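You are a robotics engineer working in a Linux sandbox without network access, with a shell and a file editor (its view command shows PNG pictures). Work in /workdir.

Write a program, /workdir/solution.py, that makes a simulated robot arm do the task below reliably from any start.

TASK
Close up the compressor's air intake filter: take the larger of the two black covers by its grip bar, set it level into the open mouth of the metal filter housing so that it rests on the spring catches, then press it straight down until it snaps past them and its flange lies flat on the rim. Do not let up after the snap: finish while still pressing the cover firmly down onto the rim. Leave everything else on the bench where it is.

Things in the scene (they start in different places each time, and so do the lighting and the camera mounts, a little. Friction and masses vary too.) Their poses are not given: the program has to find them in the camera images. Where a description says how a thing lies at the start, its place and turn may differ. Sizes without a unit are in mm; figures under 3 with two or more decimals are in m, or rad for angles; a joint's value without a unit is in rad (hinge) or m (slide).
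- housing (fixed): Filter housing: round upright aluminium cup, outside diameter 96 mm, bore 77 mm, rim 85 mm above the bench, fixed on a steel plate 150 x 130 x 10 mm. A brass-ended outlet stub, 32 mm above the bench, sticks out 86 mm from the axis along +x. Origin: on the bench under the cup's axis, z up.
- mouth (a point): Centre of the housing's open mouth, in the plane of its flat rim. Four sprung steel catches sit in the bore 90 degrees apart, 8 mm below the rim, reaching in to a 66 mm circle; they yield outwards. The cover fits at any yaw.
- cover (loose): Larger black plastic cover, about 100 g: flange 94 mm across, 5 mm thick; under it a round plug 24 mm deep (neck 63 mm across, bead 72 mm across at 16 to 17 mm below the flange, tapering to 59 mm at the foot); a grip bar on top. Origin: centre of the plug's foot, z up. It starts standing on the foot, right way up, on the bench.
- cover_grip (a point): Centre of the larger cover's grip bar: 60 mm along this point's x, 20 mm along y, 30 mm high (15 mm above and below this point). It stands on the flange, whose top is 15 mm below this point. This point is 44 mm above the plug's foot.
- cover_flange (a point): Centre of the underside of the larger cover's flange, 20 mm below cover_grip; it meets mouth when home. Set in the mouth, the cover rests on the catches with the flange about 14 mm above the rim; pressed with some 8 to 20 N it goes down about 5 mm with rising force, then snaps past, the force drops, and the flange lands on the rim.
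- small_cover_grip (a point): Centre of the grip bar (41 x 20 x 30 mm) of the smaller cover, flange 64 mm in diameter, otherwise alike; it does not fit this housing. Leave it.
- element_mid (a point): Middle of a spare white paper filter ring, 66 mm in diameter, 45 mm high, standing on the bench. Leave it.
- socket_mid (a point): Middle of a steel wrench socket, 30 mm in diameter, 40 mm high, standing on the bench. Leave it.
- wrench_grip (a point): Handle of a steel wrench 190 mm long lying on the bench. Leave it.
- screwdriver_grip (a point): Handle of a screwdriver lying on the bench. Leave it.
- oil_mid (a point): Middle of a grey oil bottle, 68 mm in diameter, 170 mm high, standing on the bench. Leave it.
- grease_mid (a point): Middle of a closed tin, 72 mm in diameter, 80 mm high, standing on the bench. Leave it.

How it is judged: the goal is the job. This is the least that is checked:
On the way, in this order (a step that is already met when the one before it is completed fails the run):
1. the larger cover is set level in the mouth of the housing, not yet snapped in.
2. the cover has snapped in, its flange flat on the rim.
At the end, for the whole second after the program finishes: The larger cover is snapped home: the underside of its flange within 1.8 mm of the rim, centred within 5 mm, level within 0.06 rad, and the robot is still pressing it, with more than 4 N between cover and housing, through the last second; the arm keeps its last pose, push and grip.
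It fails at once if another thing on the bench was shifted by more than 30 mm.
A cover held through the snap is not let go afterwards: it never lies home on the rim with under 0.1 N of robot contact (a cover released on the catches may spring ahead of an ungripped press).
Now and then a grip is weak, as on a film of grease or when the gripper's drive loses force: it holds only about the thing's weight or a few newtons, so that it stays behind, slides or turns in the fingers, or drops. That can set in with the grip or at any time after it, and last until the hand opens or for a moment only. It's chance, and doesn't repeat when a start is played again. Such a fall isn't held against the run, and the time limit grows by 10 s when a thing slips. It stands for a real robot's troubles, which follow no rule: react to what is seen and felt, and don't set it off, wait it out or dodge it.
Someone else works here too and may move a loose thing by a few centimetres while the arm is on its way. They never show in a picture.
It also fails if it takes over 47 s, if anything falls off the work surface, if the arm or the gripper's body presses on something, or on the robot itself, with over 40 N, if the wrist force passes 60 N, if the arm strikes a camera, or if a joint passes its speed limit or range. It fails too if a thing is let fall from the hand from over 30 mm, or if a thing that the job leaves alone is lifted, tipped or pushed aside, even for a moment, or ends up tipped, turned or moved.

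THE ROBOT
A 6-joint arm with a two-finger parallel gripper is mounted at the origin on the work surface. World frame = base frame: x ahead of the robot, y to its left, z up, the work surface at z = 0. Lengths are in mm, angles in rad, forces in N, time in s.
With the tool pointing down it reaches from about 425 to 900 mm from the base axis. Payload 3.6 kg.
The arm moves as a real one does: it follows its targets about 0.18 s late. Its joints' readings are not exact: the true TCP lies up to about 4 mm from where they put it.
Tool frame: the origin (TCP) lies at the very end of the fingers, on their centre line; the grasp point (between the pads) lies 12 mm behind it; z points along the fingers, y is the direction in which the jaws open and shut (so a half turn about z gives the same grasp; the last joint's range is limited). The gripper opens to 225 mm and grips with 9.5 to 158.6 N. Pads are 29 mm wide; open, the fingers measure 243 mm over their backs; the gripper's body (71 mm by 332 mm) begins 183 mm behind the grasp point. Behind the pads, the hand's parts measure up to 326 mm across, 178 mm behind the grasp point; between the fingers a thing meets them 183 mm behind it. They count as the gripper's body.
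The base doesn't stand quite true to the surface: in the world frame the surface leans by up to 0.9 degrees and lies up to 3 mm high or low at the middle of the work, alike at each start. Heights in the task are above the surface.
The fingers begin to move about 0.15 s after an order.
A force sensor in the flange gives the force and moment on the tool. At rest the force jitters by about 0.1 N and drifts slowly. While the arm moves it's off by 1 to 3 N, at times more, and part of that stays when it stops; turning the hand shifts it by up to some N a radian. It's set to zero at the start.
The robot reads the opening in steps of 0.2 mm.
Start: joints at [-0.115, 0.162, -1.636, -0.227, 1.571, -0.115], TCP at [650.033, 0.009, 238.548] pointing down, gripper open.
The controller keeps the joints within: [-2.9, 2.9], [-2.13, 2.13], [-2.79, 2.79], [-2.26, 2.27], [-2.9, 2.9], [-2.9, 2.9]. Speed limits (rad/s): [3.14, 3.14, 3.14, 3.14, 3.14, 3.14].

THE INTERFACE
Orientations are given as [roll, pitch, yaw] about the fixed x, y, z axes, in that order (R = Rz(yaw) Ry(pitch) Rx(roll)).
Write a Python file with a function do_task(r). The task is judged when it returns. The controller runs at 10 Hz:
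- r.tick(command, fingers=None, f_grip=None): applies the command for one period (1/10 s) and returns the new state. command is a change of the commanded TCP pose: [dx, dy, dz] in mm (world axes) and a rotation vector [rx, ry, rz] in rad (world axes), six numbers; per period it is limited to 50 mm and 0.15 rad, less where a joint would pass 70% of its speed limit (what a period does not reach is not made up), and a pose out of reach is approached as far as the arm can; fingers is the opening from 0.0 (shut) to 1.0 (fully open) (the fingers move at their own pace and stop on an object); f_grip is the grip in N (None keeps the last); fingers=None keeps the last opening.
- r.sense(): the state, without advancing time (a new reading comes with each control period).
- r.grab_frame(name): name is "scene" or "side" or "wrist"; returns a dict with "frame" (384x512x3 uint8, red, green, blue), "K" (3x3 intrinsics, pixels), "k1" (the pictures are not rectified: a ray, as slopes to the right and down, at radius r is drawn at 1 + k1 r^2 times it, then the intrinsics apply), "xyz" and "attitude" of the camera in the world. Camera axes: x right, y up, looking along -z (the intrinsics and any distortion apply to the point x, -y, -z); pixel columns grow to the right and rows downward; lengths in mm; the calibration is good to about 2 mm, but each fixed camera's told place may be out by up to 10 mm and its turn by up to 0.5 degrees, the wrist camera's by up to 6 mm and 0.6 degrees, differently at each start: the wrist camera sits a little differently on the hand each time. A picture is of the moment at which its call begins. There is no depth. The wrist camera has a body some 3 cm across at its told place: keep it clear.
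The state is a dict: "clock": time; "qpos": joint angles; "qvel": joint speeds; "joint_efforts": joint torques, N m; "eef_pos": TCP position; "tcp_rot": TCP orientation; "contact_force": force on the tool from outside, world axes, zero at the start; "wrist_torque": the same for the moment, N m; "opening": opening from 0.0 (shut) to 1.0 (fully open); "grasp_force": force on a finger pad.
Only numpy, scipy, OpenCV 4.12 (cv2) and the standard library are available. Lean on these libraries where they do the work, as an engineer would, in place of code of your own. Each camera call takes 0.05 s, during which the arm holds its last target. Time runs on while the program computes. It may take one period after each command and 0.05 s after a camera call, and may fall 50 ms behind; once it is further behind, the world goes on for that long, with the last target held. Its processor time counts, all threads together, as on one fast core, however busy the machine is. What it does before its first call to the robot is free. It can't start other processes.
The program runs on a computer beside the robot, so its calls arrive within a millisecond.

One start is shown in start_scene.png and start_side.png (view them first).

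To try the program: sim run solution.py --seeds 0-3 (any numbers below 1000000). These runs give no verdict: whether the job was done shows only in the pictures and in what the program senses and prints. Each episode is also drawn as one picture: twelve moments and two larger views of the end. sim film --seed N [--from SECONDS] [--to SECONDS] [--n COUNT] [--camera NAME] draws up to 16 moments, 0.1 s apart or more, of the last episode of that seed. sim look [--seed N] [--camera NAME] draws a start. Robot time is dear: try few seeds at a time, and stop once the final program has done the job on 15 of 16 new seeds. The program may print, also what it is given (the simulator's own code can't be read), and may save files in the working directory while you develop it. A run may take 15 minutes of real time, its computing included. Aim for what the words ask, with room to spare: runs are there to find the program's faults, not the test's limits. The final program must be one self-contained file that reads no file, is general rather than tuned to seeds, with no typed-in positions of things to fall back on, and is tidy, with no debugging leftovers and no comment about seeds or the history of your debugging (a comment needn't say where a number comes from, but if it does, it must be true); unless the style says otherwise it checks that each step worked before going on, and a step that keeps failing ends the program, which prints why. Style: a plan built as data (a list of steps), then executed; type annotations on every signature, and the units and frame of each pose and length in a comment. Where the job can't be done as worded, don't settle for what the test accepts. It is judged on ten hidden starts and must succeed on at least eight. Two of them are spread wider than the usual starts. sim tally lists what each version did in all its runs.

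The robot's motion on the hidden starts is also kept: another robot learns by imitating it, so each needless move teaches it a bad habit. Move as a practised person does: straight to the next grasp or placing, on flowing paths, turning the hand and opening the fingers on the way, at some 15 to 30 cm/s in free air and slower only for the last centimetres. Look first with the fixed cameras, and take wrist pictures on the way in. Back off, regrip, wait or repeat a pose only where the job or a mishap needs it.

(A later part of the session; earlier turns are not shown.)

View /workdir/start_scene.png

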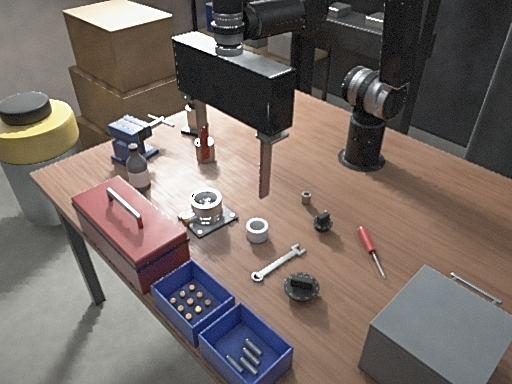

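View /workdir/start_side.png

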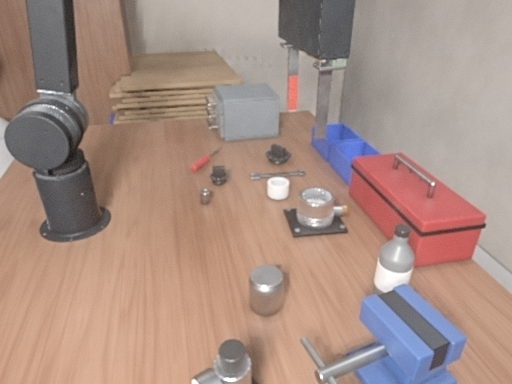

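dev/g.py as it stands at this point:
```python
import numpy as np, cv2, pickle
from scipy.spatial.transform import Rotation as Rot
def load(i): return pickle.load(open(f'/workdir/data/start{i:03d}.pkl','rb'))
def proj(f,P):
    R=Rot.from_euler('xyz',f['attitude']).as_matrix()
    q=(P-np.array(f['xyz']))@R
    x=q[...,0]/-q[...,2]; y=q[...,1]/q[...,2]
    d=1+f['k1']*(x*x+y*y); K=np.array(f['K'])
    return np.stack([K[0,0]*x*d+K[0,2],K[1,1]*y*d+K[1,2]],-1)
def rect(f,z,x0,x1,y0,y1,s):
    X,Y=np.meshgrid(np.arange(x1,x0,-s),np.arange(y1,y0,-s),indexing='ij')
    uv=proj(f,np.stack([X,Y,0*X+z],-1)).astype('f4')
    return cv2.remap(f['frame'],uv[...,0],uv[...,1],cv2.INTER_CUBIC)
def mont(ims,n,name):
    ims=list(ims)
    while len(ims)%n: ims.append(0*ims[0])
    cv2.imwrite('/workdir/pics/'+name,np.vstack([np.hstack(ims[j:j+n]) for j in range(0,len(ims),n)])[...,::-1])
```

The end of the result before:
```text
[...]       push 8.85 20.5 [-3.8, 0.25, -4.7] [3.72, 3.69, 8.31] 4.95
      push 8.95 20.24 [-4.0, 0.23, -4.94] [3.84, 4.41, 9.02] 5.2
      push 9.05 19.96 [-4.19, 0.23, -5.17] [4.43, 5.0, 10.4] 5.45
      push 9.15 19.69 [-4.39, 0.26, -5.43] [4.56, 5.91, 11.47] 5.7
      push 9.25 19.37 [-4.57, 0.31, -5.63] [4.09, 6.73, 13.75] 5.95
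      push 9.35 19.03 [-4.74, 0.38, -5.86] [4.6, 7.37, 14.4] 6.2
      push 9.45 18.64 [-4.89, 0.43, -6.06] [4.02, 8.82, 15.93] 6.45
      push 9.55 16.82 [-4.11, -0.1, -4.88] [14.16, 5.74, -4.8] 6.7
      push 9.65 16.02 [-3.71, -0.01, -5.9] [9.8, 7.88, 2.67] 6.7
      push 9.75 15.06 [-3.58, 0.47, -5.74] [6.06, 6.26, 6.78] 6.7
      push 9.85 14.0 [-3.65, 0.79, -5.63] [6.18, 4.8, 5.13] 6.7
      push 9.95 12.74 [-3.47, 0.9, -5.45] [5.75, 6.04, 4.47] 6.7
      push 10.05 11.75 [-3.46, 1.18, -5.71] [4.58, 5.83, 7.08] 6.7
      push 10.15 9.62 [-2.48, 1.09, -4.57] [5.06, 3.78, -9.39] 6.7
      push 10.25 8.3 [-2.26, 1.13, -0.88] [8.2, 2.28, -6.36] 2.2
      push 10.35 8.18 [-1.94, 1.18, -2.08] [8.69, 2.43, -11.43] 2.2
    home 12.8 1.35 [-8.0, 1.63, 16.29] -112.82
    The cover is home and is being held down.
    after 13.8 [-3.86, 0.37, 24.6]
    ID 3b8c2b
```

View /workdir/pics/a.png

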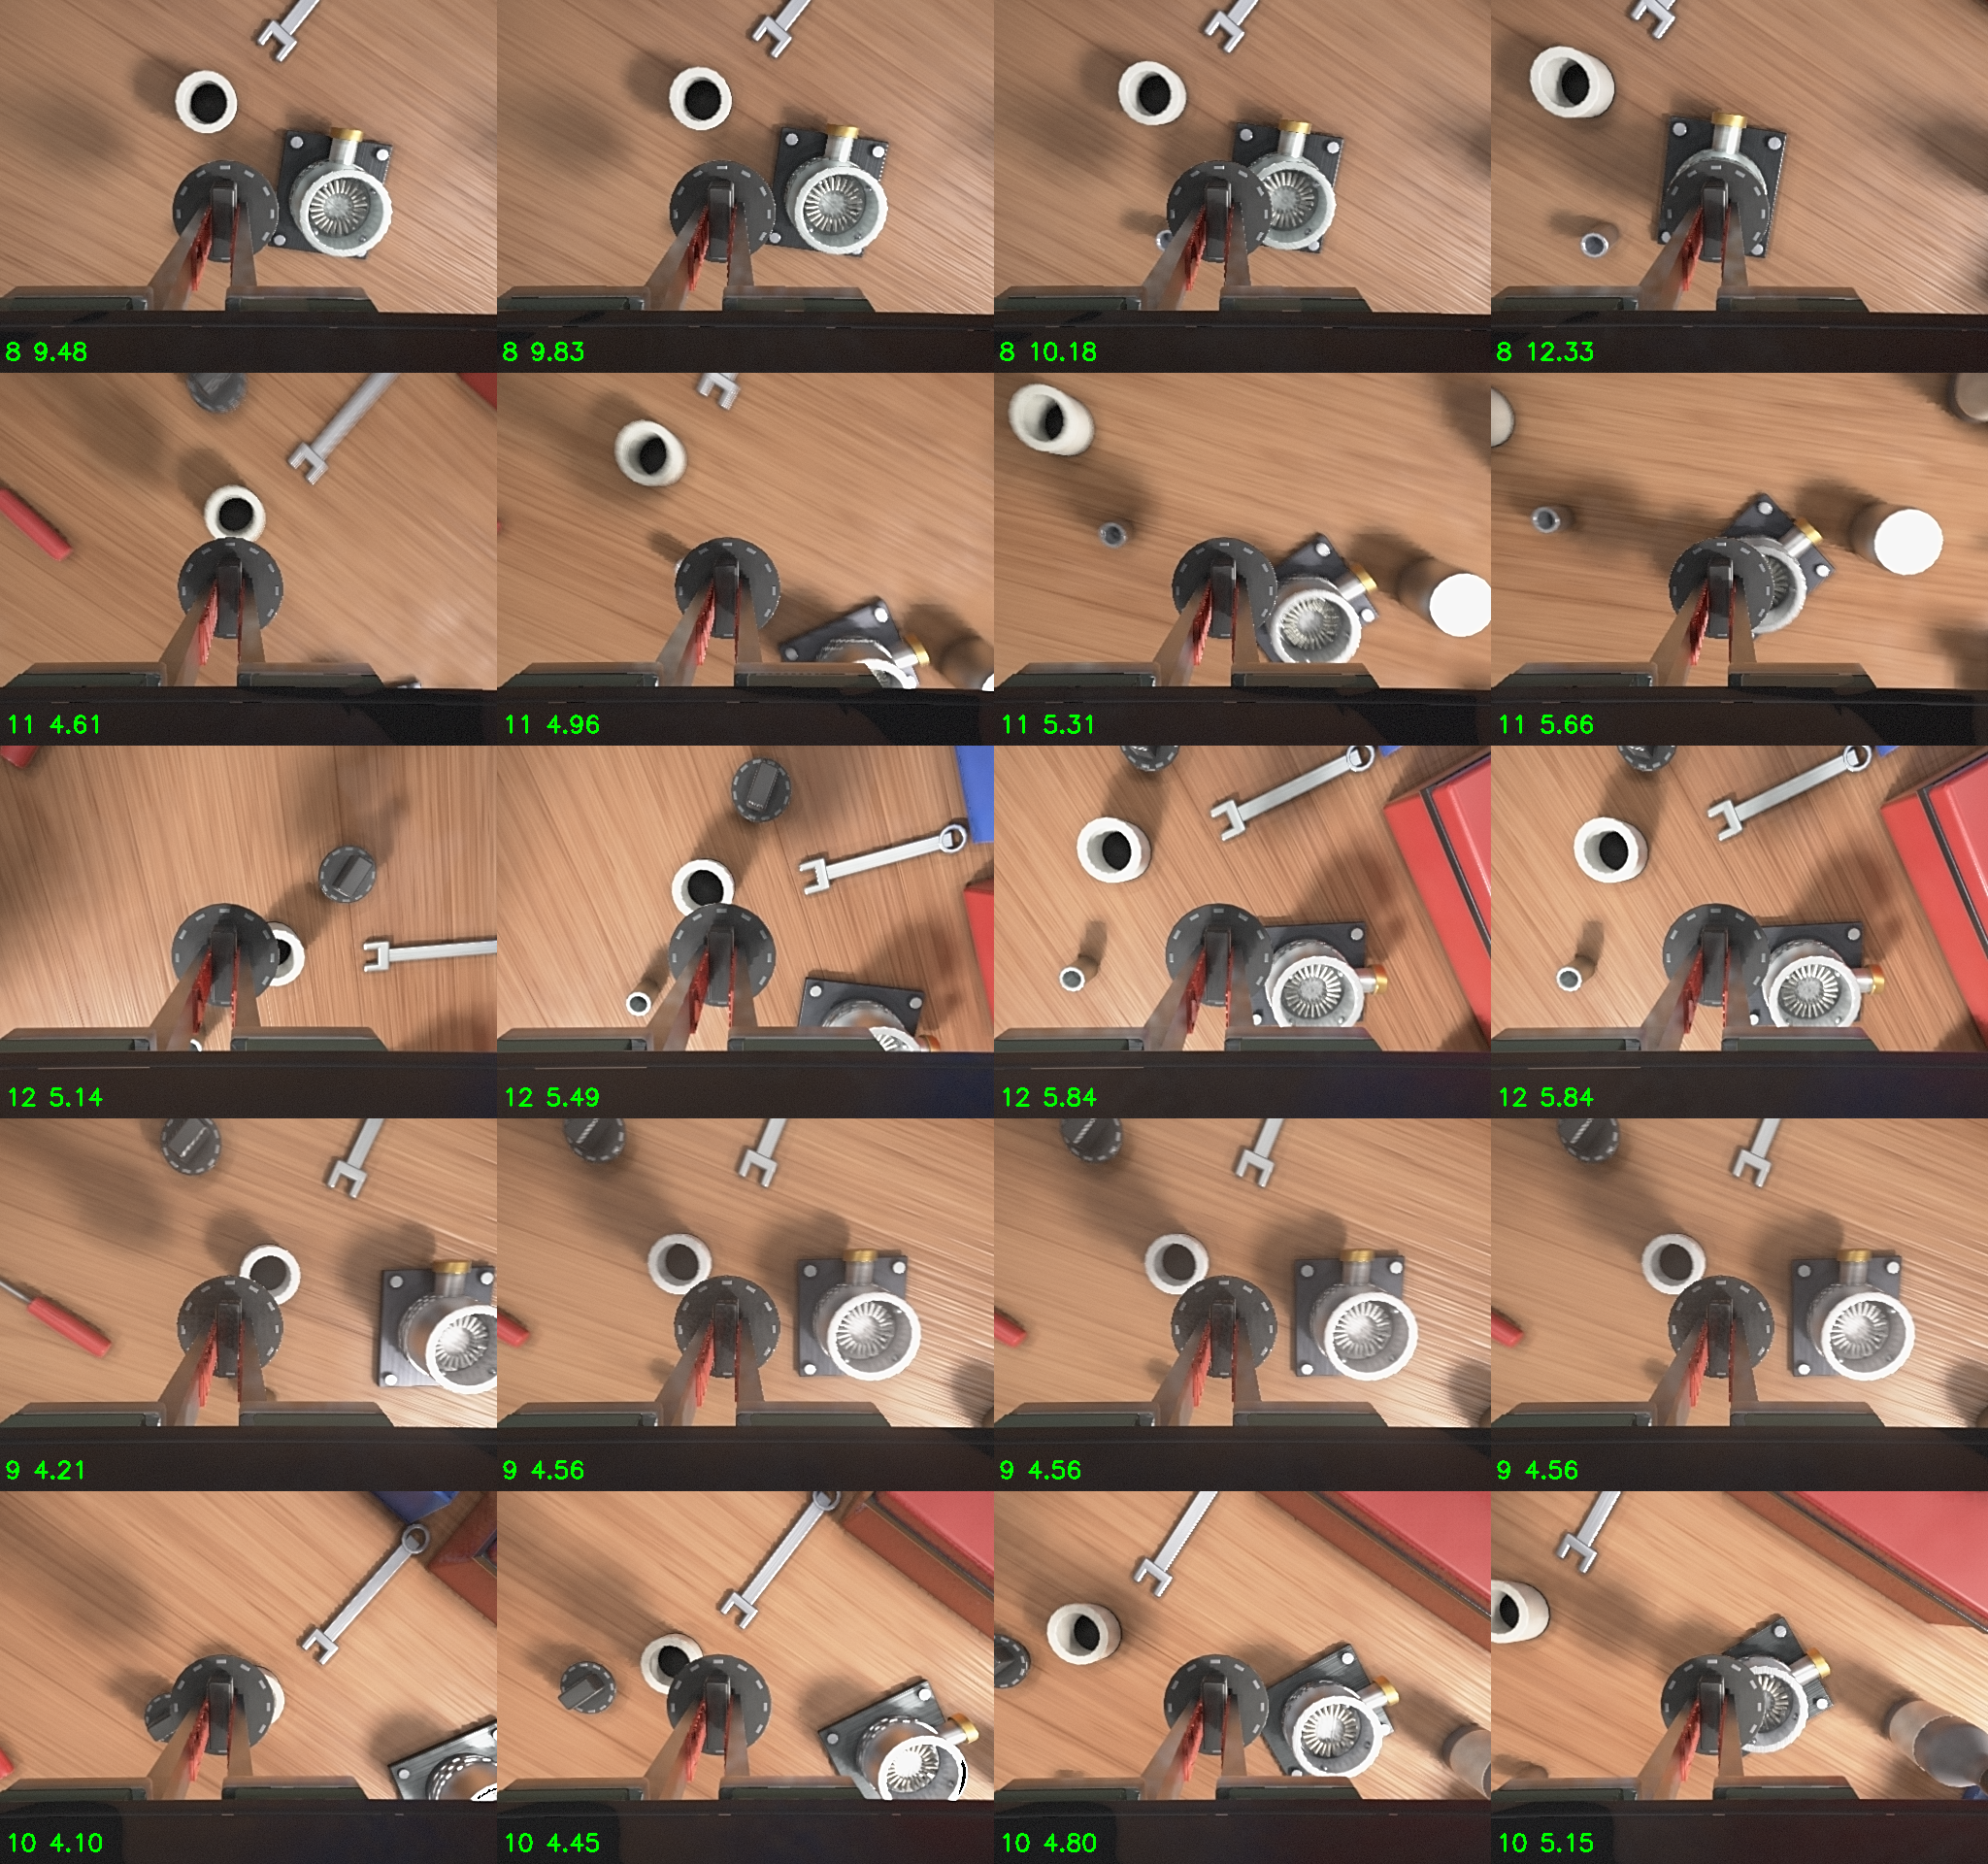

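```bash
cd /workdir/dev; cat part1.py part2.py > p12.py; cat > t4.py <<'E'
from p12 import *
from g import pickle
import sys
np.set_printoptions(precision=1,suppress=True,linewidth=200,sign='+')
for fn in sys.argv[1:]:
    d=pickle.load(open(f'../data/{fn}.pkl','rb')); F=[x for x in d['frames'] if x[0]=='wrist']; S=d['states']
    cam=WristCamera(F[0][2],F[0][1])
    T=np.array([s['clock'] for s in S]); P=np.array([s['eef_pos'] for s in S]); V=np.gradient(P,T,axis=0)
    H=[]
    for n,s,f in F:
        v,tcp,ax=cam.view(f,s['opening']*225); m=find_flange(v) if s['grasp_force']>1 else None
        H.append(None if m is None else (m.centre-tcp)@ax)
    zend=np.median(P[-3:,2]); k=np.nonzero(P[:,2]>zend+4)[0][-1]
    held=[h for h,x in zip(H,F) if h is not None and x[1]['clock']<T[k]][-1]
    ax=Rotation.from_euler('xyz',S[k]['tcp_rot']).as_matrix()
    truth=P[k]+ax@held; truth[2]=zend-[h for h in H if h is not None][-1][2]-5
    yaw=S[k]['tcp_rot'][2]
    print(fn,'truth',truth,'yaw',round(np.degrees(yaw)),'F',S[k]['contact_force'],'cam',cam.place-cam.told_place)
    for (n,s,f),h in zip(F,H):
        v,tcp,ax=cam.view(f,s['opening']*225)
        if h is not None: v.hide(tcp+ax@h+50*horizontal(np.linspace(0,6.28,24)))
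        c,sh=fit_circles(v,RIM_EDGES,truth,3.); c2,sh2=fit_circles(v,RIM_EDGES,truth,.05)
        j=np.abs(T-s['clock']).argmin()
        if sh>.1: print(f"    {s['clock']:.1f} sh {sh:.2f} err {c-truth} zfix {(c2-truth)[:2]} off {tcp-truth} v {V[j].round()} yaw {np.degrees(s['tcp_rot'][2]):.0f}")
E
python3 t4.py fly000 2>/dev/null | head -0; python3 t4.py a000 a001 a002 a003 a005 a006 a007 a008 a009 a010 a011 a012 a013 a014 a015
```

```text
a000 truth [+598.2 -297.1  +80.5] yaw -50 F [+6.2 -7.1 -1.9] cam [+3.4 -2.2 +1.1]
    0.1 sh 0.83 err [+0.5 -4.7 -6.5] zfix [+2.3 -0.7] off [ +51.6 +297.1 +157.5] v [+0. +7. -0.] yaw 0
    0.6 sh 0.78 err [+0.7 -4.5 -5.8] zfix [+2.5 -1.2] off [ +50.9 +303.1 +155. ] v [-11. +69. -33.] yaw -1
    5.6 sh 0.59 err [+2.8 -2.9 -3.7] zfix [+3.5 -1.8] off [  -3.7 +219.1  +52.2] v [  -5. -289.   +3.] yaw -50
    5.9 sh 0.87 err [+2.4 -1.3 -2.1] zfix [+2.7 -1. ] off [  -1.6 +125.3  +54.1] v [  +1. -250.   +0.] yaw -50
    6.3 sh 0.48 err [+1.9 -0.3 -1. ] zfix [+2.  -0.2] off [ +0.3 +50.9 +54.4] v [  +7. -180.   +3.] yaw -50
a001 truth [+555.   -42.5  +84.6] yaw -4 F [+3.7 +0.7 -2.9] cam [+2.5 +2.  -2.4]
    0.1 sh 0.90 err [-0.6 -0.2 -0.8] zfix [-0.3 -0.1] off [ +94.7  +42.5 +153.5] v [-1. +9. -4.] yaw 0
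    0.6 sh 0.88 err [-0.9 -0.3 -1.5] zfix [-0.3 -0.2] off [ +93.1  +49.5 +149. ] v [-21. +78. -48.] yaw 0
    1.0 sh 0.51 err [+0.3 -1.  -0.2] zfix [+0.4 -1. ] off [ +77.9 +105.5 +117.3] v [ -61. +217. -119.] yaw 0
    1.3 sh 0.89 err [+0.7 -2.1 -1.7] zfix [+1.4 -1.3] off [ +50.2 +190.   +72.8] v [-114. +250. -151.] yaw -1
    1.7 sh 0.37 err [+2.2 -2.6 -0.5] zfix [+2.4 -2.3] off [ +17.7 +260.7  +28.5] v [ -54. +143. -113.] yaw -3
    3.6 sh 0.20 err [+2.4 -3.  -0.5] zfix [+2.5 -2.7] off [  +6.5 +272.8  +16.9] v [  +3.  -85. +193.] yaw -4
    3.9 sh 0.91 err [+1.3 -2.3 -2.3] zfix [+2.  -1.1] off [ +10.8 +207.8  +56.8] v [  +7. -259.  +41.] yaw -4
    4.3 sh 0.90 err [+1.1 -0.6 -1.1] zfix [+1.4 -0.4] off [  +7.2 +107.5  +58. ] v [ -13. -291.   -4.] yaw -4
a002 truth [+482.1 -209.3  +89.7] yaw -147 F [-3.8 +0.5 -0.4] cam [+3.2 -3.3 -1.8]
    1.0 sh 0.13 err [+6.8 -0.8 -0.3] zfix [+6.7 -0.4] off [+172.9 +258.  +113.6] v [  +6. +169. -148.] yaw -21
    4.4 sh 0.17 err [+2.1 +0.6 -1.9] zfix [+2.4 +1.3] off [ +93.2 +161.5  +52.2] v [-128. -271.   +0.] yaw -73
    4.8 sh 0.19 err [+3.  +1.2 -1.9] zfix [+3.4 +0.9] off [+49.9 +70.  +52.1] v [-120. -253.   -0.] yaw -73
    14.3 sh 0.12 err [+0.6 +0.  +0.7] zfix [+0.5 +0.2] off [-23.1 -75.1 +67. ] v [  +2.   -2. +101.] yaw -72
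    14.8 sh 0.17 err [-2.6 +1.3 +0.4] zfix [-2.6 +1.4] off [-20.4 -73.7 +79.4] v [+15. +23.  -6.] yaw -75
    15.2 sh 0.11 err [+2.5 -2.9 -0.8] zfix [+2.5 -3.1] off [-13.2 -55.7 +67.2] v [+23. +78. -63.] yaw -93
    15.5 sh 0.14 err [-4.7 +2.  +0.6] zfix [-4.5 +2.2] off [ -5.7 -27.9 +42.3] v [+22. +83. -76.] yaw -118
    15.9 sh 0.15 err [-3.5 +4.1 +1.3] zfix [-3.4 +4.3] off [ +0.3  -3.9 +20.3] v [ +9. +40. -37.] yaw -140
    16.2 sh 0.11 err [-3.8 +4.7 +1.1] zfix [-3.8 +4.9] off [ -0.4  +1.4 +12.8] v [ -8.  +7. -18.] yaw -144
    16.6 sh 0.12 err [+2.5 +1.8 +0.1] zfix [+0.6 +2.3] off [ -1.6  +2.3 +10.1] v [-1. +1. -2.] yaw -144
    16.9 sh 0.12 err [+1.1 +2.2 -0.5] zfix [+0.8 +2.2] off [-1.7 +2.4 +9.8] v [+0. +0. -0.] yaw -144
    17.3 sh 0.12 err [+1.9 +2.2 +1.4] zfix [+2.1 +2.2] off [-1.7 +2.4 +9.8] v [-0. -0. -0.] yaw -144
    17.6 sh 0.12 err [-4.5 +3.9 -0.1] zfix [-0.1 +2.2] off [-1.7 +2.4 +9.8] v [+0. -0. +0.] yaw -144
    18.0 sh 0.11 err [+2.9 +1.6 -1.8] zfix [+1.5 +2.1] off [-1.7 +2.4 +9.8] v [+0. -0. +0.] yaw -144
    19.0 sh 0.12 err [+0.2 -1.5 +0.8] zfix [-7.1 +0.1] off [ -3.5  +3.5 +59.4] v [  +4.   -2. +123.] yaw -144
    19.5 sh 0.16 err [-1.3 -0.4 -0.9] zfix [-1.7 -0.1] off [ +1.1  +0.6 +74.3] v [+19. -12. -70.] yaw -145
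    19.8 sh 0.13 err [-1.6 +3.6 +0.3] zfix [-2.3 +4.3] off [ +1.   +0.7 +26.1] v [  -5.   +3. -110.] yaw -147
    20.2 sh 0.11 err [-1.4 +3.3 +1.1] zfix [+0.6 +3.2] off [ -0.9  +1.9 +11.7] v [ -4.  +3. -13.] yaw -147
    20.5 sh 0.12 err [-1.3 -1.4 -0.2] zfix [-1.4 -1.4] off [ -1.6  +2.3 +10. ] v [-1. +0. -2.] yaw -147
    20.9 sh 0.10 err [+1.4 -1.9 -0.3] zfix [-1.7 -1. ] off [-1.7 +2.4 +9.8] v [-0. -0. -0.] yaw -147
    21.2 sh 0.11 err [-1.1 -0.1 -0.8] zfix [-1.3 +0.1] off [-1.7 +2.4 +9.8] v [+0. -0. +0.] yaw -147
    21.6 sh 0.11 err [-0.1 +3.5 -0.9] zfix [-0.5 +3.5] off [-1.7 +2.4 +9.8] v [-0. -0. -0.] yaw -147
    21.9 sh 0.15 err [-2.2 +3.8 +1.1] zfix [-1.8 +3.9] off [-1.7 +2.4 +9.8] v [+0. -0. +0.] yaw -147
    22.3 sh 0.13 err [-1.5 +3.6 -0.7] zfix [-1.6 +3.7] off [-1.7 +2.4 +9.8] v [-0. +0. -0.] yaw -147
a003 truth [+622.9 -118.9  +89. ] yaw -48 F [+0.4 -1.5 -1. ] cam [-0.2 -1.3 +2.6]
    0.1 sh 0.19 err [-3.8 -4.  +0.8] zfix [-4.  -4.2] off [ +26.9 +119.  +149. ] v [+0. +8. -0.] yaw -0
    0.6 sh 0.17 err [-4.2 -2.7 +2.3] zfix [-4.8 -3.1] off [ +26.7 +125.2 +146.9] v [ -6. +72. -31.] yaw 1
    1.0 sh 0.15 err [-6.2 +1.5 +0.1] zfix [-6.2 +1.5] off [ +20.2 +178.9 +125.8] v [ -26. +214.  -82.] yaw 11
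    1.3 sh 0.15 err [+5.1 -0.8 +1.6] zfix [+4.9 -1.9] off [  +7.7 +266.2  +86.7] v [ -52. +276. -130.] yaw 28
    4.7 sh 0.10 err [+0.3 +0.1 +0.9] zfix [+0.3 -0.4] off [ -38.5 +219.8  +52.5] v [  -1. -298.   +0.] yaw 42
    5.0 sh 0.29 err [+2.4 -0.9 -2.3] zfix [+2.6 +0.2] off [ -38.9 +117.1  +52.6] v [  -4. -291.   +0.] yaw 33
    5.4 sh 0.17 err [+0.7 +0.4 -0.2] zfix [+0.8 +0.5] off [-42.6 +25.8 +53. ] v [  +1. -240.   +5.] yaw 26
    6.1 sh 0.11 err [-2.1 +1.7 -1. ] zfix [-2.1 +1.5] off [-44.3 -71.7 +49.2] v [ +4. -16. -33.] yaw 18
    7.8 sh 0.14 err [-1.9 +6.1 -3.5] zfix [-2.5 -6.9] off [-47.7 -71.2 +17.3] v [+1. -1. -7.] yaw 18
    14.8 sh 0.16 err [-2.9 +3.3 -0.8] zfix [-2.8 +2.8] off [-51.1 -70.2 +67.7] v [ +2.  -1. +99.] yaw 18
    15.3 sh 0.16 err [+2.3 +1.  +1.5] zfix [+2.7 +0. ] off [-47.2 -68.2 +80. ] v [+38. +31.  -7.] yaw 15
    15.7 sh 0.17 err [+1.3 +2.1 +0.3] zfix [+1.2 +2.6] off [-26.6 -45.4 +59.6] v [+65. +93. -96.] yaw -4
    16.1 sh 0.14 err [+2.8 +2.5 +0.3] zfix [+2.6 +2.8] off [ -5.1 -14.3 +27.8] v [+48. +72. -74.] yaw -29
    16.4 sh 0.10 err [+2.3 +0.7 +1.1] zfix [+2.4 +0.5] off [ +0.2  -3.8 +15.7] v [ -6. +13. -25.] yaw -36
    16.8 sh 0.15 err [+3.1 +2.3 +0.4] zfix [+3.2 +2.6] off [ -1.3  -1.4 +11.1] v [-1. +2. -4.] yaw -36
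    17.1 sh 0.15 err [+3.  +1.3 -2.1] zfix [+2.8 +1.1] off [ -1.5  -1.1 +10.5] v [-0. +0. -0.] yaw -36
    17.4 sh 0.15 err [+2.7 +4.5 -1.8] zfix [+2.7 +4.3] off [ -1.5  -1.1 +10.5] v [+0. +0. +0.] yaw -36
    17.8 sh 0.14 err [+2.3 +0.8 -0.3] zfix [+2.2 +0.6] off [ -1.5  -1.1 +10.5] v [-0. +0. +0.] yaw -36
    18.1 sh 0.16 err [+2.7 +5.4 +0.5] zfix [+2.6 +5.5] off [ -1.5  -1.1 +10.5] v [+0. -0. +0.] yaw -36
    18.5 sh 0.15 err [+2.6 +4.9 -0.3] zfix [+3.5 +6.5] off [ -1.5  -1.1 +10.5] v [+0. +0. +0.] yaw -36
    19.1 sh 0.14 err [+2.6 +4.6 -0.7] zfix [+2.  +1.9] off [ -3.4  -0.5 +60. ] v [  +4.   -1. +124.] yaw -36
    19.7 sh 0.16 err [+2.4 +1.7 +1.7] zfix [+2.2 +1.7] off [ +1.7  -2.1 +76. ] v [+20.  -6. -66.] yaw -38
    20.0 sh 0.16 err [-0.1 +3.8 +2.6] zfix [-0.2 +4.1] off [ +1.1  -1.9 +27.5] v [  -6.   +2. -112.] yaw -46
    20.4 sh 0.16 err [-0.7 +2.9 -0.1] zfix [-0.6 +2.7] off [ -0.7  -1.3 +12.4] v [ -4.  +1. -13.] yaw -48
    20.7 sh 0.12 err [-0.1 +0.2 -0.4] zfix [-0.4 +0.5] off [ -1.4  -1.1 +10.7] v [-1. +0. -1.] yaw -48
    21.1 sh 0.16 err [-0.3 +2.7 +0.3] zfix [-0.3 +2.9] off [ -1.5  -1.1 +10.5] v [+0. -0. -0.] yaw -48
    21.4 sh 0.15 err [-0.1 -2.3 -0. ] zfix [+0.  -0.5] off [ -1.5  -1.1 +10.5] v [-0. +0. -0.] yaw -48
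    21.8 sh 0.13 err [-0.8 +2.  +0.3] zfix [-0.6 +3. ] off [ -1.5  -1.1 +10.5] v [+0. -0. +0.] yaw -48
    22.1 sh 0.15 err [-0.4 +2.8 +1.3] zfix [-0.5 +3. ] off [ -1.5  -1.1 +10.5] v [+0. -0. +0.] yaw -48
    22.5 sh 0.12 err [-0.1 -0.4 -1.6] zfix [-0.5 +2.9] off [ -1.5  -1.1 +10.5] v [-0. +0. -0.] yaw -48
a005 truth [+589.6 -185.1  +80.6] yaw -65 F [+6.2 -0.4 -4.8] cam [-5.4 -3.4 -2.5]
    0.1 sh 0.43 err [-4.5 -4.  -3.8] zfix [-3.3 -2.9] off [ +60.1 +185.1 +157.5] v [-8. +2. -3.] yaw 0
    0.7 sh 0.37 err [-4.3 -3.7 -3.4] zfix [-3.5 -2.2] off [ +55.3 +188.6 +154.9] v [-50. +44. -27.] yaw -1
    1.0 sh 0.94 err [-3.5 -3.7 -2.8] zfix [-2.8 -2.4] off [ +19.2 +222.4 +135.8] v [-150. +139.  -80.] yaw -11
    1.4 sh 0.58 err [-1.8 -2.9 -0.3] zfix [-1.8 -2.7] off [ -43.2 +280.5 +102.3] v [-202. +185. -109.] yaw -28
    5.4 sh 0.60 err [+0.7 -1.3 -1. ] zfix [+0.6 -1.2] off [ -68.2 +138.5  +57.2] v [+122. -257.   -0.] yaw -65
    5.8 sh 0.69 err [+0.5 -0.3 -0.3] zfix [+0.5 -0.3] off [-30.3 +60.1 +57. ] v [ +97. -193.   -0.] yaw -65
a006 truth [+439.4 -141.3  +81.9] yaw -41 F [+3.9 -1.1 -3.1] cam [+0.6 -3.1 +3.9]
    1.4 sh 0.57 err [-0.8 -4.  -2.2] zfix [+0.1 -3.2] off [+117.3 +249.   +99. ] v [-181. +206. -112.] yaw -20
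    4.5 sh 0.45 err [+1.4 -2.9 -2.2] zfix [+1.9 -1.9] off [  -9.1 +261.8  +59.7] v [ +32. -285.   -1.] yaw -42
    4.8 sh 0.91 err [+0.7 -1.9 -2.5] zfix [+1.1 -1.3] off [  +1.2 +160.   +59.4] v [ +12. -290.   -8.] yaw -42
    5.2 sh 0.61 err [+0.8 -0.4 +0.1] zfix [+0.8 -0.4] off [ +2.4 +70.4 +54.4] v [  +7. -226.   -6.] yaw -42
a007 truth [+578.3 -107.5  +81.1] yaw -87 F [+0.8 -4.9 -2.5] cam [+0.9 -0.7 +0.8]
    0.1 sh 0.83 err [-3.1 -3.4 -0.5] zfix [-2.9 -3.3] off [ +71.5 +107.6 +156.9] v [+0. +7. +0.] yaw 0
    0.7 sh 0.73 err [-3.3 -3.3 -1. ] zfix [-2.9 -3.2] off [ +72.9 +113.1 +156.8] v [+12. +63. -16.] yaw -2
    1.0 sh 0.63 err [-2.1 -2.9 -0.3] zfix [-2.  -2.8] off [ +76.9 +160.3 +131.7] v [ +12. +191. -111.] yaw -19
    1.4 sh 0.94 err [-0.6 -3.6 -1.3] zfix [-0.1 -3.1] off [ +81.8 +229.6  +92.3] v [ +14. +217. -125.] yaw -42
    4.2 sh 0.31 err [+2.  -3.1 -1.3] zfix [+2.2 -2.8] off [ +53.7 +210.3  +56.4] v [ -76. -285.   -0.] yaw -88
    4.6 sh 0.97 err [+1.5 -1.1 -0.5] zfix [+1.5 -1.1] off [ +27.3 +112.1  +56. ] v [ -74. -272.   -2.] yaw -88
a008 truth [+486.6 -112.7  +82.6] yaw 31 F [+6.8 +0.8 -3.3] cam [+0.9 -0.5 +0.1]
    0.1 sh 0.29 err [-0.6 +1.2 +0.2] zfix [-0.7 +1.1] off [+163.2 +112.7 +155.5] v [-13.  +4.  -9.] yaw -0
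    0.6 sh 0.31 err [-0.8 +0.7 -0.1] zfix [-0.7 +0.8] off [+157.4 +116.9 +151.2] v [-58. +51. -42.] yaw 2
    1.0 sh 0.17 err [-0.5 -0.  -0.4] zfix [-0.3 +0.1] off [+115.8 +154.8 +121.3] v [-166. +149. -120.] yaw 16
    7.6 sh 0.49 err [+1.4 -2.9 +0.3] zfix [+1.4 -3. ] off [ -10.1 +132.3  +56.4] v [ +52. -285.   -1.] yaw 47
    9.5 sh 0.92 err [+1.6 -1.  -0.4] zfix [+1.7 -0.8] off [ -48.  +111.3  +59.5] v [-9. +9. -2.] yaw 31
    9.8 sh 0.90 err [+1.5 -1.3 -0.8] zfix [+1.6 -1. ] off [ -49.3 +106.9  +57.5] v [+11. -63. -15.] yaw 31
    10.2 sh 0.62 err [+2.  -1.3 -1.4] zfix [+2.1 -0.8] off [-26.9 +60.8 +56.7] v [ +78. -163.   -3.] yaw 31
a009 truth [+517.6 -126.7  +83.5] yaw 21 F [+4.1 +6.7 -3.8] cam [-1.6 -4.8 -0.6]
    0.1 sh 0.47 err [+1.3 +1.  -1. ] zfix [+1.7 +1.2] off [+132.1 +126.8 +154.5] v [-10.  +5.  -8.] yaw -0
    0.7 sh 0.49 err [+1.  +1.1 -1.4] zfix [+1.4 +1.5] off [+127.2 +131.8 +150.4] v [-50. +60. -41.] yaw 0
    1.0 sh 0.12 err [+2.1 +1.3 +0.2] zfix [+2.  +1.3] off [ +91.2 +175.4 +121.4] v [-145. +170. -117.] yaw 6
    1.4 sh 0.51 err [+0.7 -0.1 -2.2] zfix [+1.1 +1.2] off [ +34.7 +242.   +75.5] v [-173. +198. -139.] yaw 14
    4.2 sh 0.62 err [+2.1 -2.7 -2.2] zfix [+2.5 -1.3] off [ -52.4 +241.   +50.5] v [ +60. -237.  +26.] yaw 21
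    4.6 sh 0.96 err [+1.7 -1.8 -2.8] zfix [+2.2 -0.5] off [ -29.5 +145.8  +54.1] v [ +58. -294.   -8.] yaw 21
a010 truth [+620.4 -238.2  +80.9] yaw 30 F [+2.9 -3.  -3.5] cam [+3.5 +2.8 -3.8]
    0.1 sh 0.72 err [+1.8 -1.8 -4.6] zfix [+2.6 +0.6] off [ +29.3 +238.2 +157.1] v [-5. +8. -7.] yaw 0
    0.7 sh 0.88 err [+1.7 -2.3 -5.3] zfix [+2.8 +0.4] off [ +26.  +244.4 +152.7] v [-37. +71. -45.] yaw 1
    1.0 sh 0.74 err [+2.1 -4.2 -6.1] zfix [+3.7 -0.6] off [  -0.2 +295.7 +121.6] v [-105. +199. -125.] yaw 10
    4.5 sh 0.42 err [+2.5 -3.3 -2.9] zfix [+2.4 -1.4] off [ -42.3 +228.9  +53.8] v [ +60. -295.   +0.] yaw 35
    4.8 sh 0.84 err [+1.8 -2.2 -2.7] zfix [+2.2 -1. ] off [ -22.4 +130.3  +53.7] v [ +54. -271.   -1.] yaw 33
    5.2 sh 0.49 err [+1.1 -1.5 -3.1] zfix [+1.6 -0.4] off [ -6.6 +49.4 +53.5] v [ +38. -197.   +0.] yaw 31
a011 truth [+395.9 -248.   +82.2] yaw 5 F [+1.2 -3.2 -3.5] cam [+4.2 -5.  -3.1]
    5.3 sh 0.45 err [-1.2 -5.5 -0.3] zfix [-1.1 -5.4] off [ +34.1 +103.9  +58.1] v [ -80. -239.   -8.] yaw 17
    5.7 sh 0.35 err [-0.8 -4.1 -2.1] zfix [-0.3 -3.5] off [+11.1 +34.7 +53.9] v [ -38. -172.   +2.] yaw 9
    7.3 sh 0.90 err [+1.2 -2.8 -0.5] zfix [+1.3 -2.6] off [  +5.7 +110.8  +54.6] v [+55. -10.  +7.] yaw 5
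    7.7 sh 0.83 err [+0.5 -3.1 -0.2] zfix [+0.5 -3. ] off [ +10.6 +103.1  +56.3] v [-18. -65.  +0.] yaw 5
    8.0 sh 0.58 err [+0.5 -3.6 -1. ] zfix [+0.7 -3.4] off [ -0.  +60.2 +55.5] v [ -12. -159.   -3.] yaw 5
a012 truth [+630.3 -155.3  +81.2] yaw 49 F [+0.4 -1.3 -0.7] cam [-2.3 -0.4 +3.6]
    0.1 sh 0.76 err [-0.4 +2.6 -3.4] zfix [+0.2 +3.6] off [ +19.4 +155.4 +156.8] v [-5. +2. -1.] yaw -0
    0.6 sh 0.73 err [-0.3 +2.4 -3.7] zfix [+0.3 +3.5] off [ +15.5 +158.6 +154.9] v [-42. +44. -21.] yaw 1
    1.0 sh 0.85 err [-0.2 +1.4 -4.3] zfix [+0.5 +3.3] off [ -15.1 +193.1 +140.1] v [-128. +140.  -63.] yaw 9
    1.3 sh 0.90 err [+0.3 -0.5 -5. ] zfix [+0.4 +3. ] off [ -69.7 +253.  +113.1] v [-181. +196.  -90.] yaw 22
    5.8 sh 0.69 err [+1.8 -0.8 -3. ] zfix [+1.6 +0.4] off [ -55.  +100.1  +51.4] v [+140. -217.   +6.] yaw 61
a013 truth [+603.8 -142.1  +81.8] yaw -12 F [+3.5 +3.5 -3.5] cam [-1.4 -5.7 +1.4]
    0.1 sh 0.71 err [+0.4 -2.7 -2.9] zfix [+1.3 -2.1] off [ +45.9 +142.2 +156.2] v [-7. +3. -3.] yaw 0
    0.7 sh 0.73 err [+0.4 -2.7 -3. ] zfix [+1.1 -2. ] off [ +41.9 +146.3 +153.6] v [-43. +53. -27.] yaw -0
    1.0 sh 0.91 err [+0.7 -2.9 -2.1] zfix [+1.2 -2.1] off [ +10.6 +186.2 +134.1] v [-129. +160.  -81.] yaw -2
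    1.4 sh 0.69 err [+1.4 -3.6 -1.4] zfix [+1.5 -2.9] off [ -43.  +252.8 +100.2] v [-174. +212. -110.] yaw -5
    4.8 sh 0.22 err [+2.7 -3.1 -0.6] zfix [+2.6 -2.8] off [-135.7 +260.4  +51.6] v [+117. -249.   -4.] yaw -12
    5.2 sh 0.93 err [+2.1 -1.8 -0.7] zfix [+2.  -1.5] off [ -90.8 +170.4  +50.7] v [+137. -265.   +0.] yaw -12
    5.5 sh 0.90 err [+1.7 -0.8 -0.6] zfix [+1.7 -0.7] off [-45.6 +84.2 +51.3] v [+128. -230.   +8.] yaw -12
a014 truth [+630.  -136.   +84.6] yaw -10 F [+4.4 +1.8 -6. ] cam [+1.6 -3.1 -2.8]
    0.1 sh 0.78 err [+0.7 -1.  -3.8] zfix [+1.6 -0.1] off [ +19.7 +136.1 +153.5] v [ -1. +10.  -6.] yaw 0
    0.7 sh 0.75 err [+0.8 -1.2 -3.9] zfix [+1.5 -0.1] off [ +17.8 +143.3 +148.1] v [-24. +80. -56.] yaw -0
    1.0 sh 0.94 err [+0.8 -2.3 -4.3] zfix [+1.9 -0.4] off [  +1.  +199.6 +112.1] v [ -66. +215. -131.] yaw -3
    1.4 sh 0.41 err [+1.9 -2.3 -1.5] zfix [+2.2 -1.5] off [ -22.4 +279.1  +64.5] v [ -73. +222. -150.] yaw -7
    3.8 sh 0.29 err [+2.4 -2.5 -1.5] zfix [+2.6 -1.6] off [ -37.8 +281.9  +47.4] v [ +44. -228.  +38.] yaw -10
    4.1 sh 0.91 err [+1.5 -2.2 -3.3] zfix [+2.1 -0.8] off [ -22.7 +188.1  +52. ] v [ +28. -295.   +1.] yaw -10
    4.5 sh 0.78 err [+1.6 -0.6 -1.6] zfix [+1.9 -0.3] off [-11.4 +89.3 +53.1] v [ +35. -266.   -0.] yaw -10
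a015 truth [+624.3 -137.6  +81.5] yaw -113 F [+10.1  -1.9  -2.8] cam [-0.3 +4.4 +2.9]
    0.1 sh 0.70 err [-5.  -1.7 -2.2] zfix [-4.5 -1.3] off [ +25.4 +137.6 +156.6] v [-0. -0. -0.] yaw 0
    0.7 sh 0.73 err [-5.6 -1.4 -3. ] zfix [-4.9 -0.8] off [ +25.9 +137.9 +156.1] v [ +2.  +9. -12.] yaw -2
    1.0 sh 0.75 err [-6.3 +0.2 -3.4] zfix [-5.6 +1.1] off [ +24.5 +148.8 +142.3] v [ -7. +47. -64.] yaw -15
    1.4 sh 0.64 err [-4.5 +0.9 -2.9] zfix [-4.  +1.6] off [ +21.6 +167.3 +114.3] v [-10. +62. -95.] yaw -38
    1.7 sh 0.47 err [-2.1 +0.9 -1.8] zfix [-2.1 +1.4] off [ +18.8 +188.9  +82.1] v [ -8. +65. -97.] yaw -63
    2.0 sh 0.20 err [-4.4 +1.8 +0.9] zfix [-4.4 +1.6] off [ +17.3 +211.   +49.7] v [ -2. +66. -98.] yaw -88
    4.3 sh 0.49 err [+2.3 -3.3 -1.8] zfix [+2.1 -3. ] off [  +9.3 +149.2  +49.8] v [  -2. -277.  +43.] yaw -113
```

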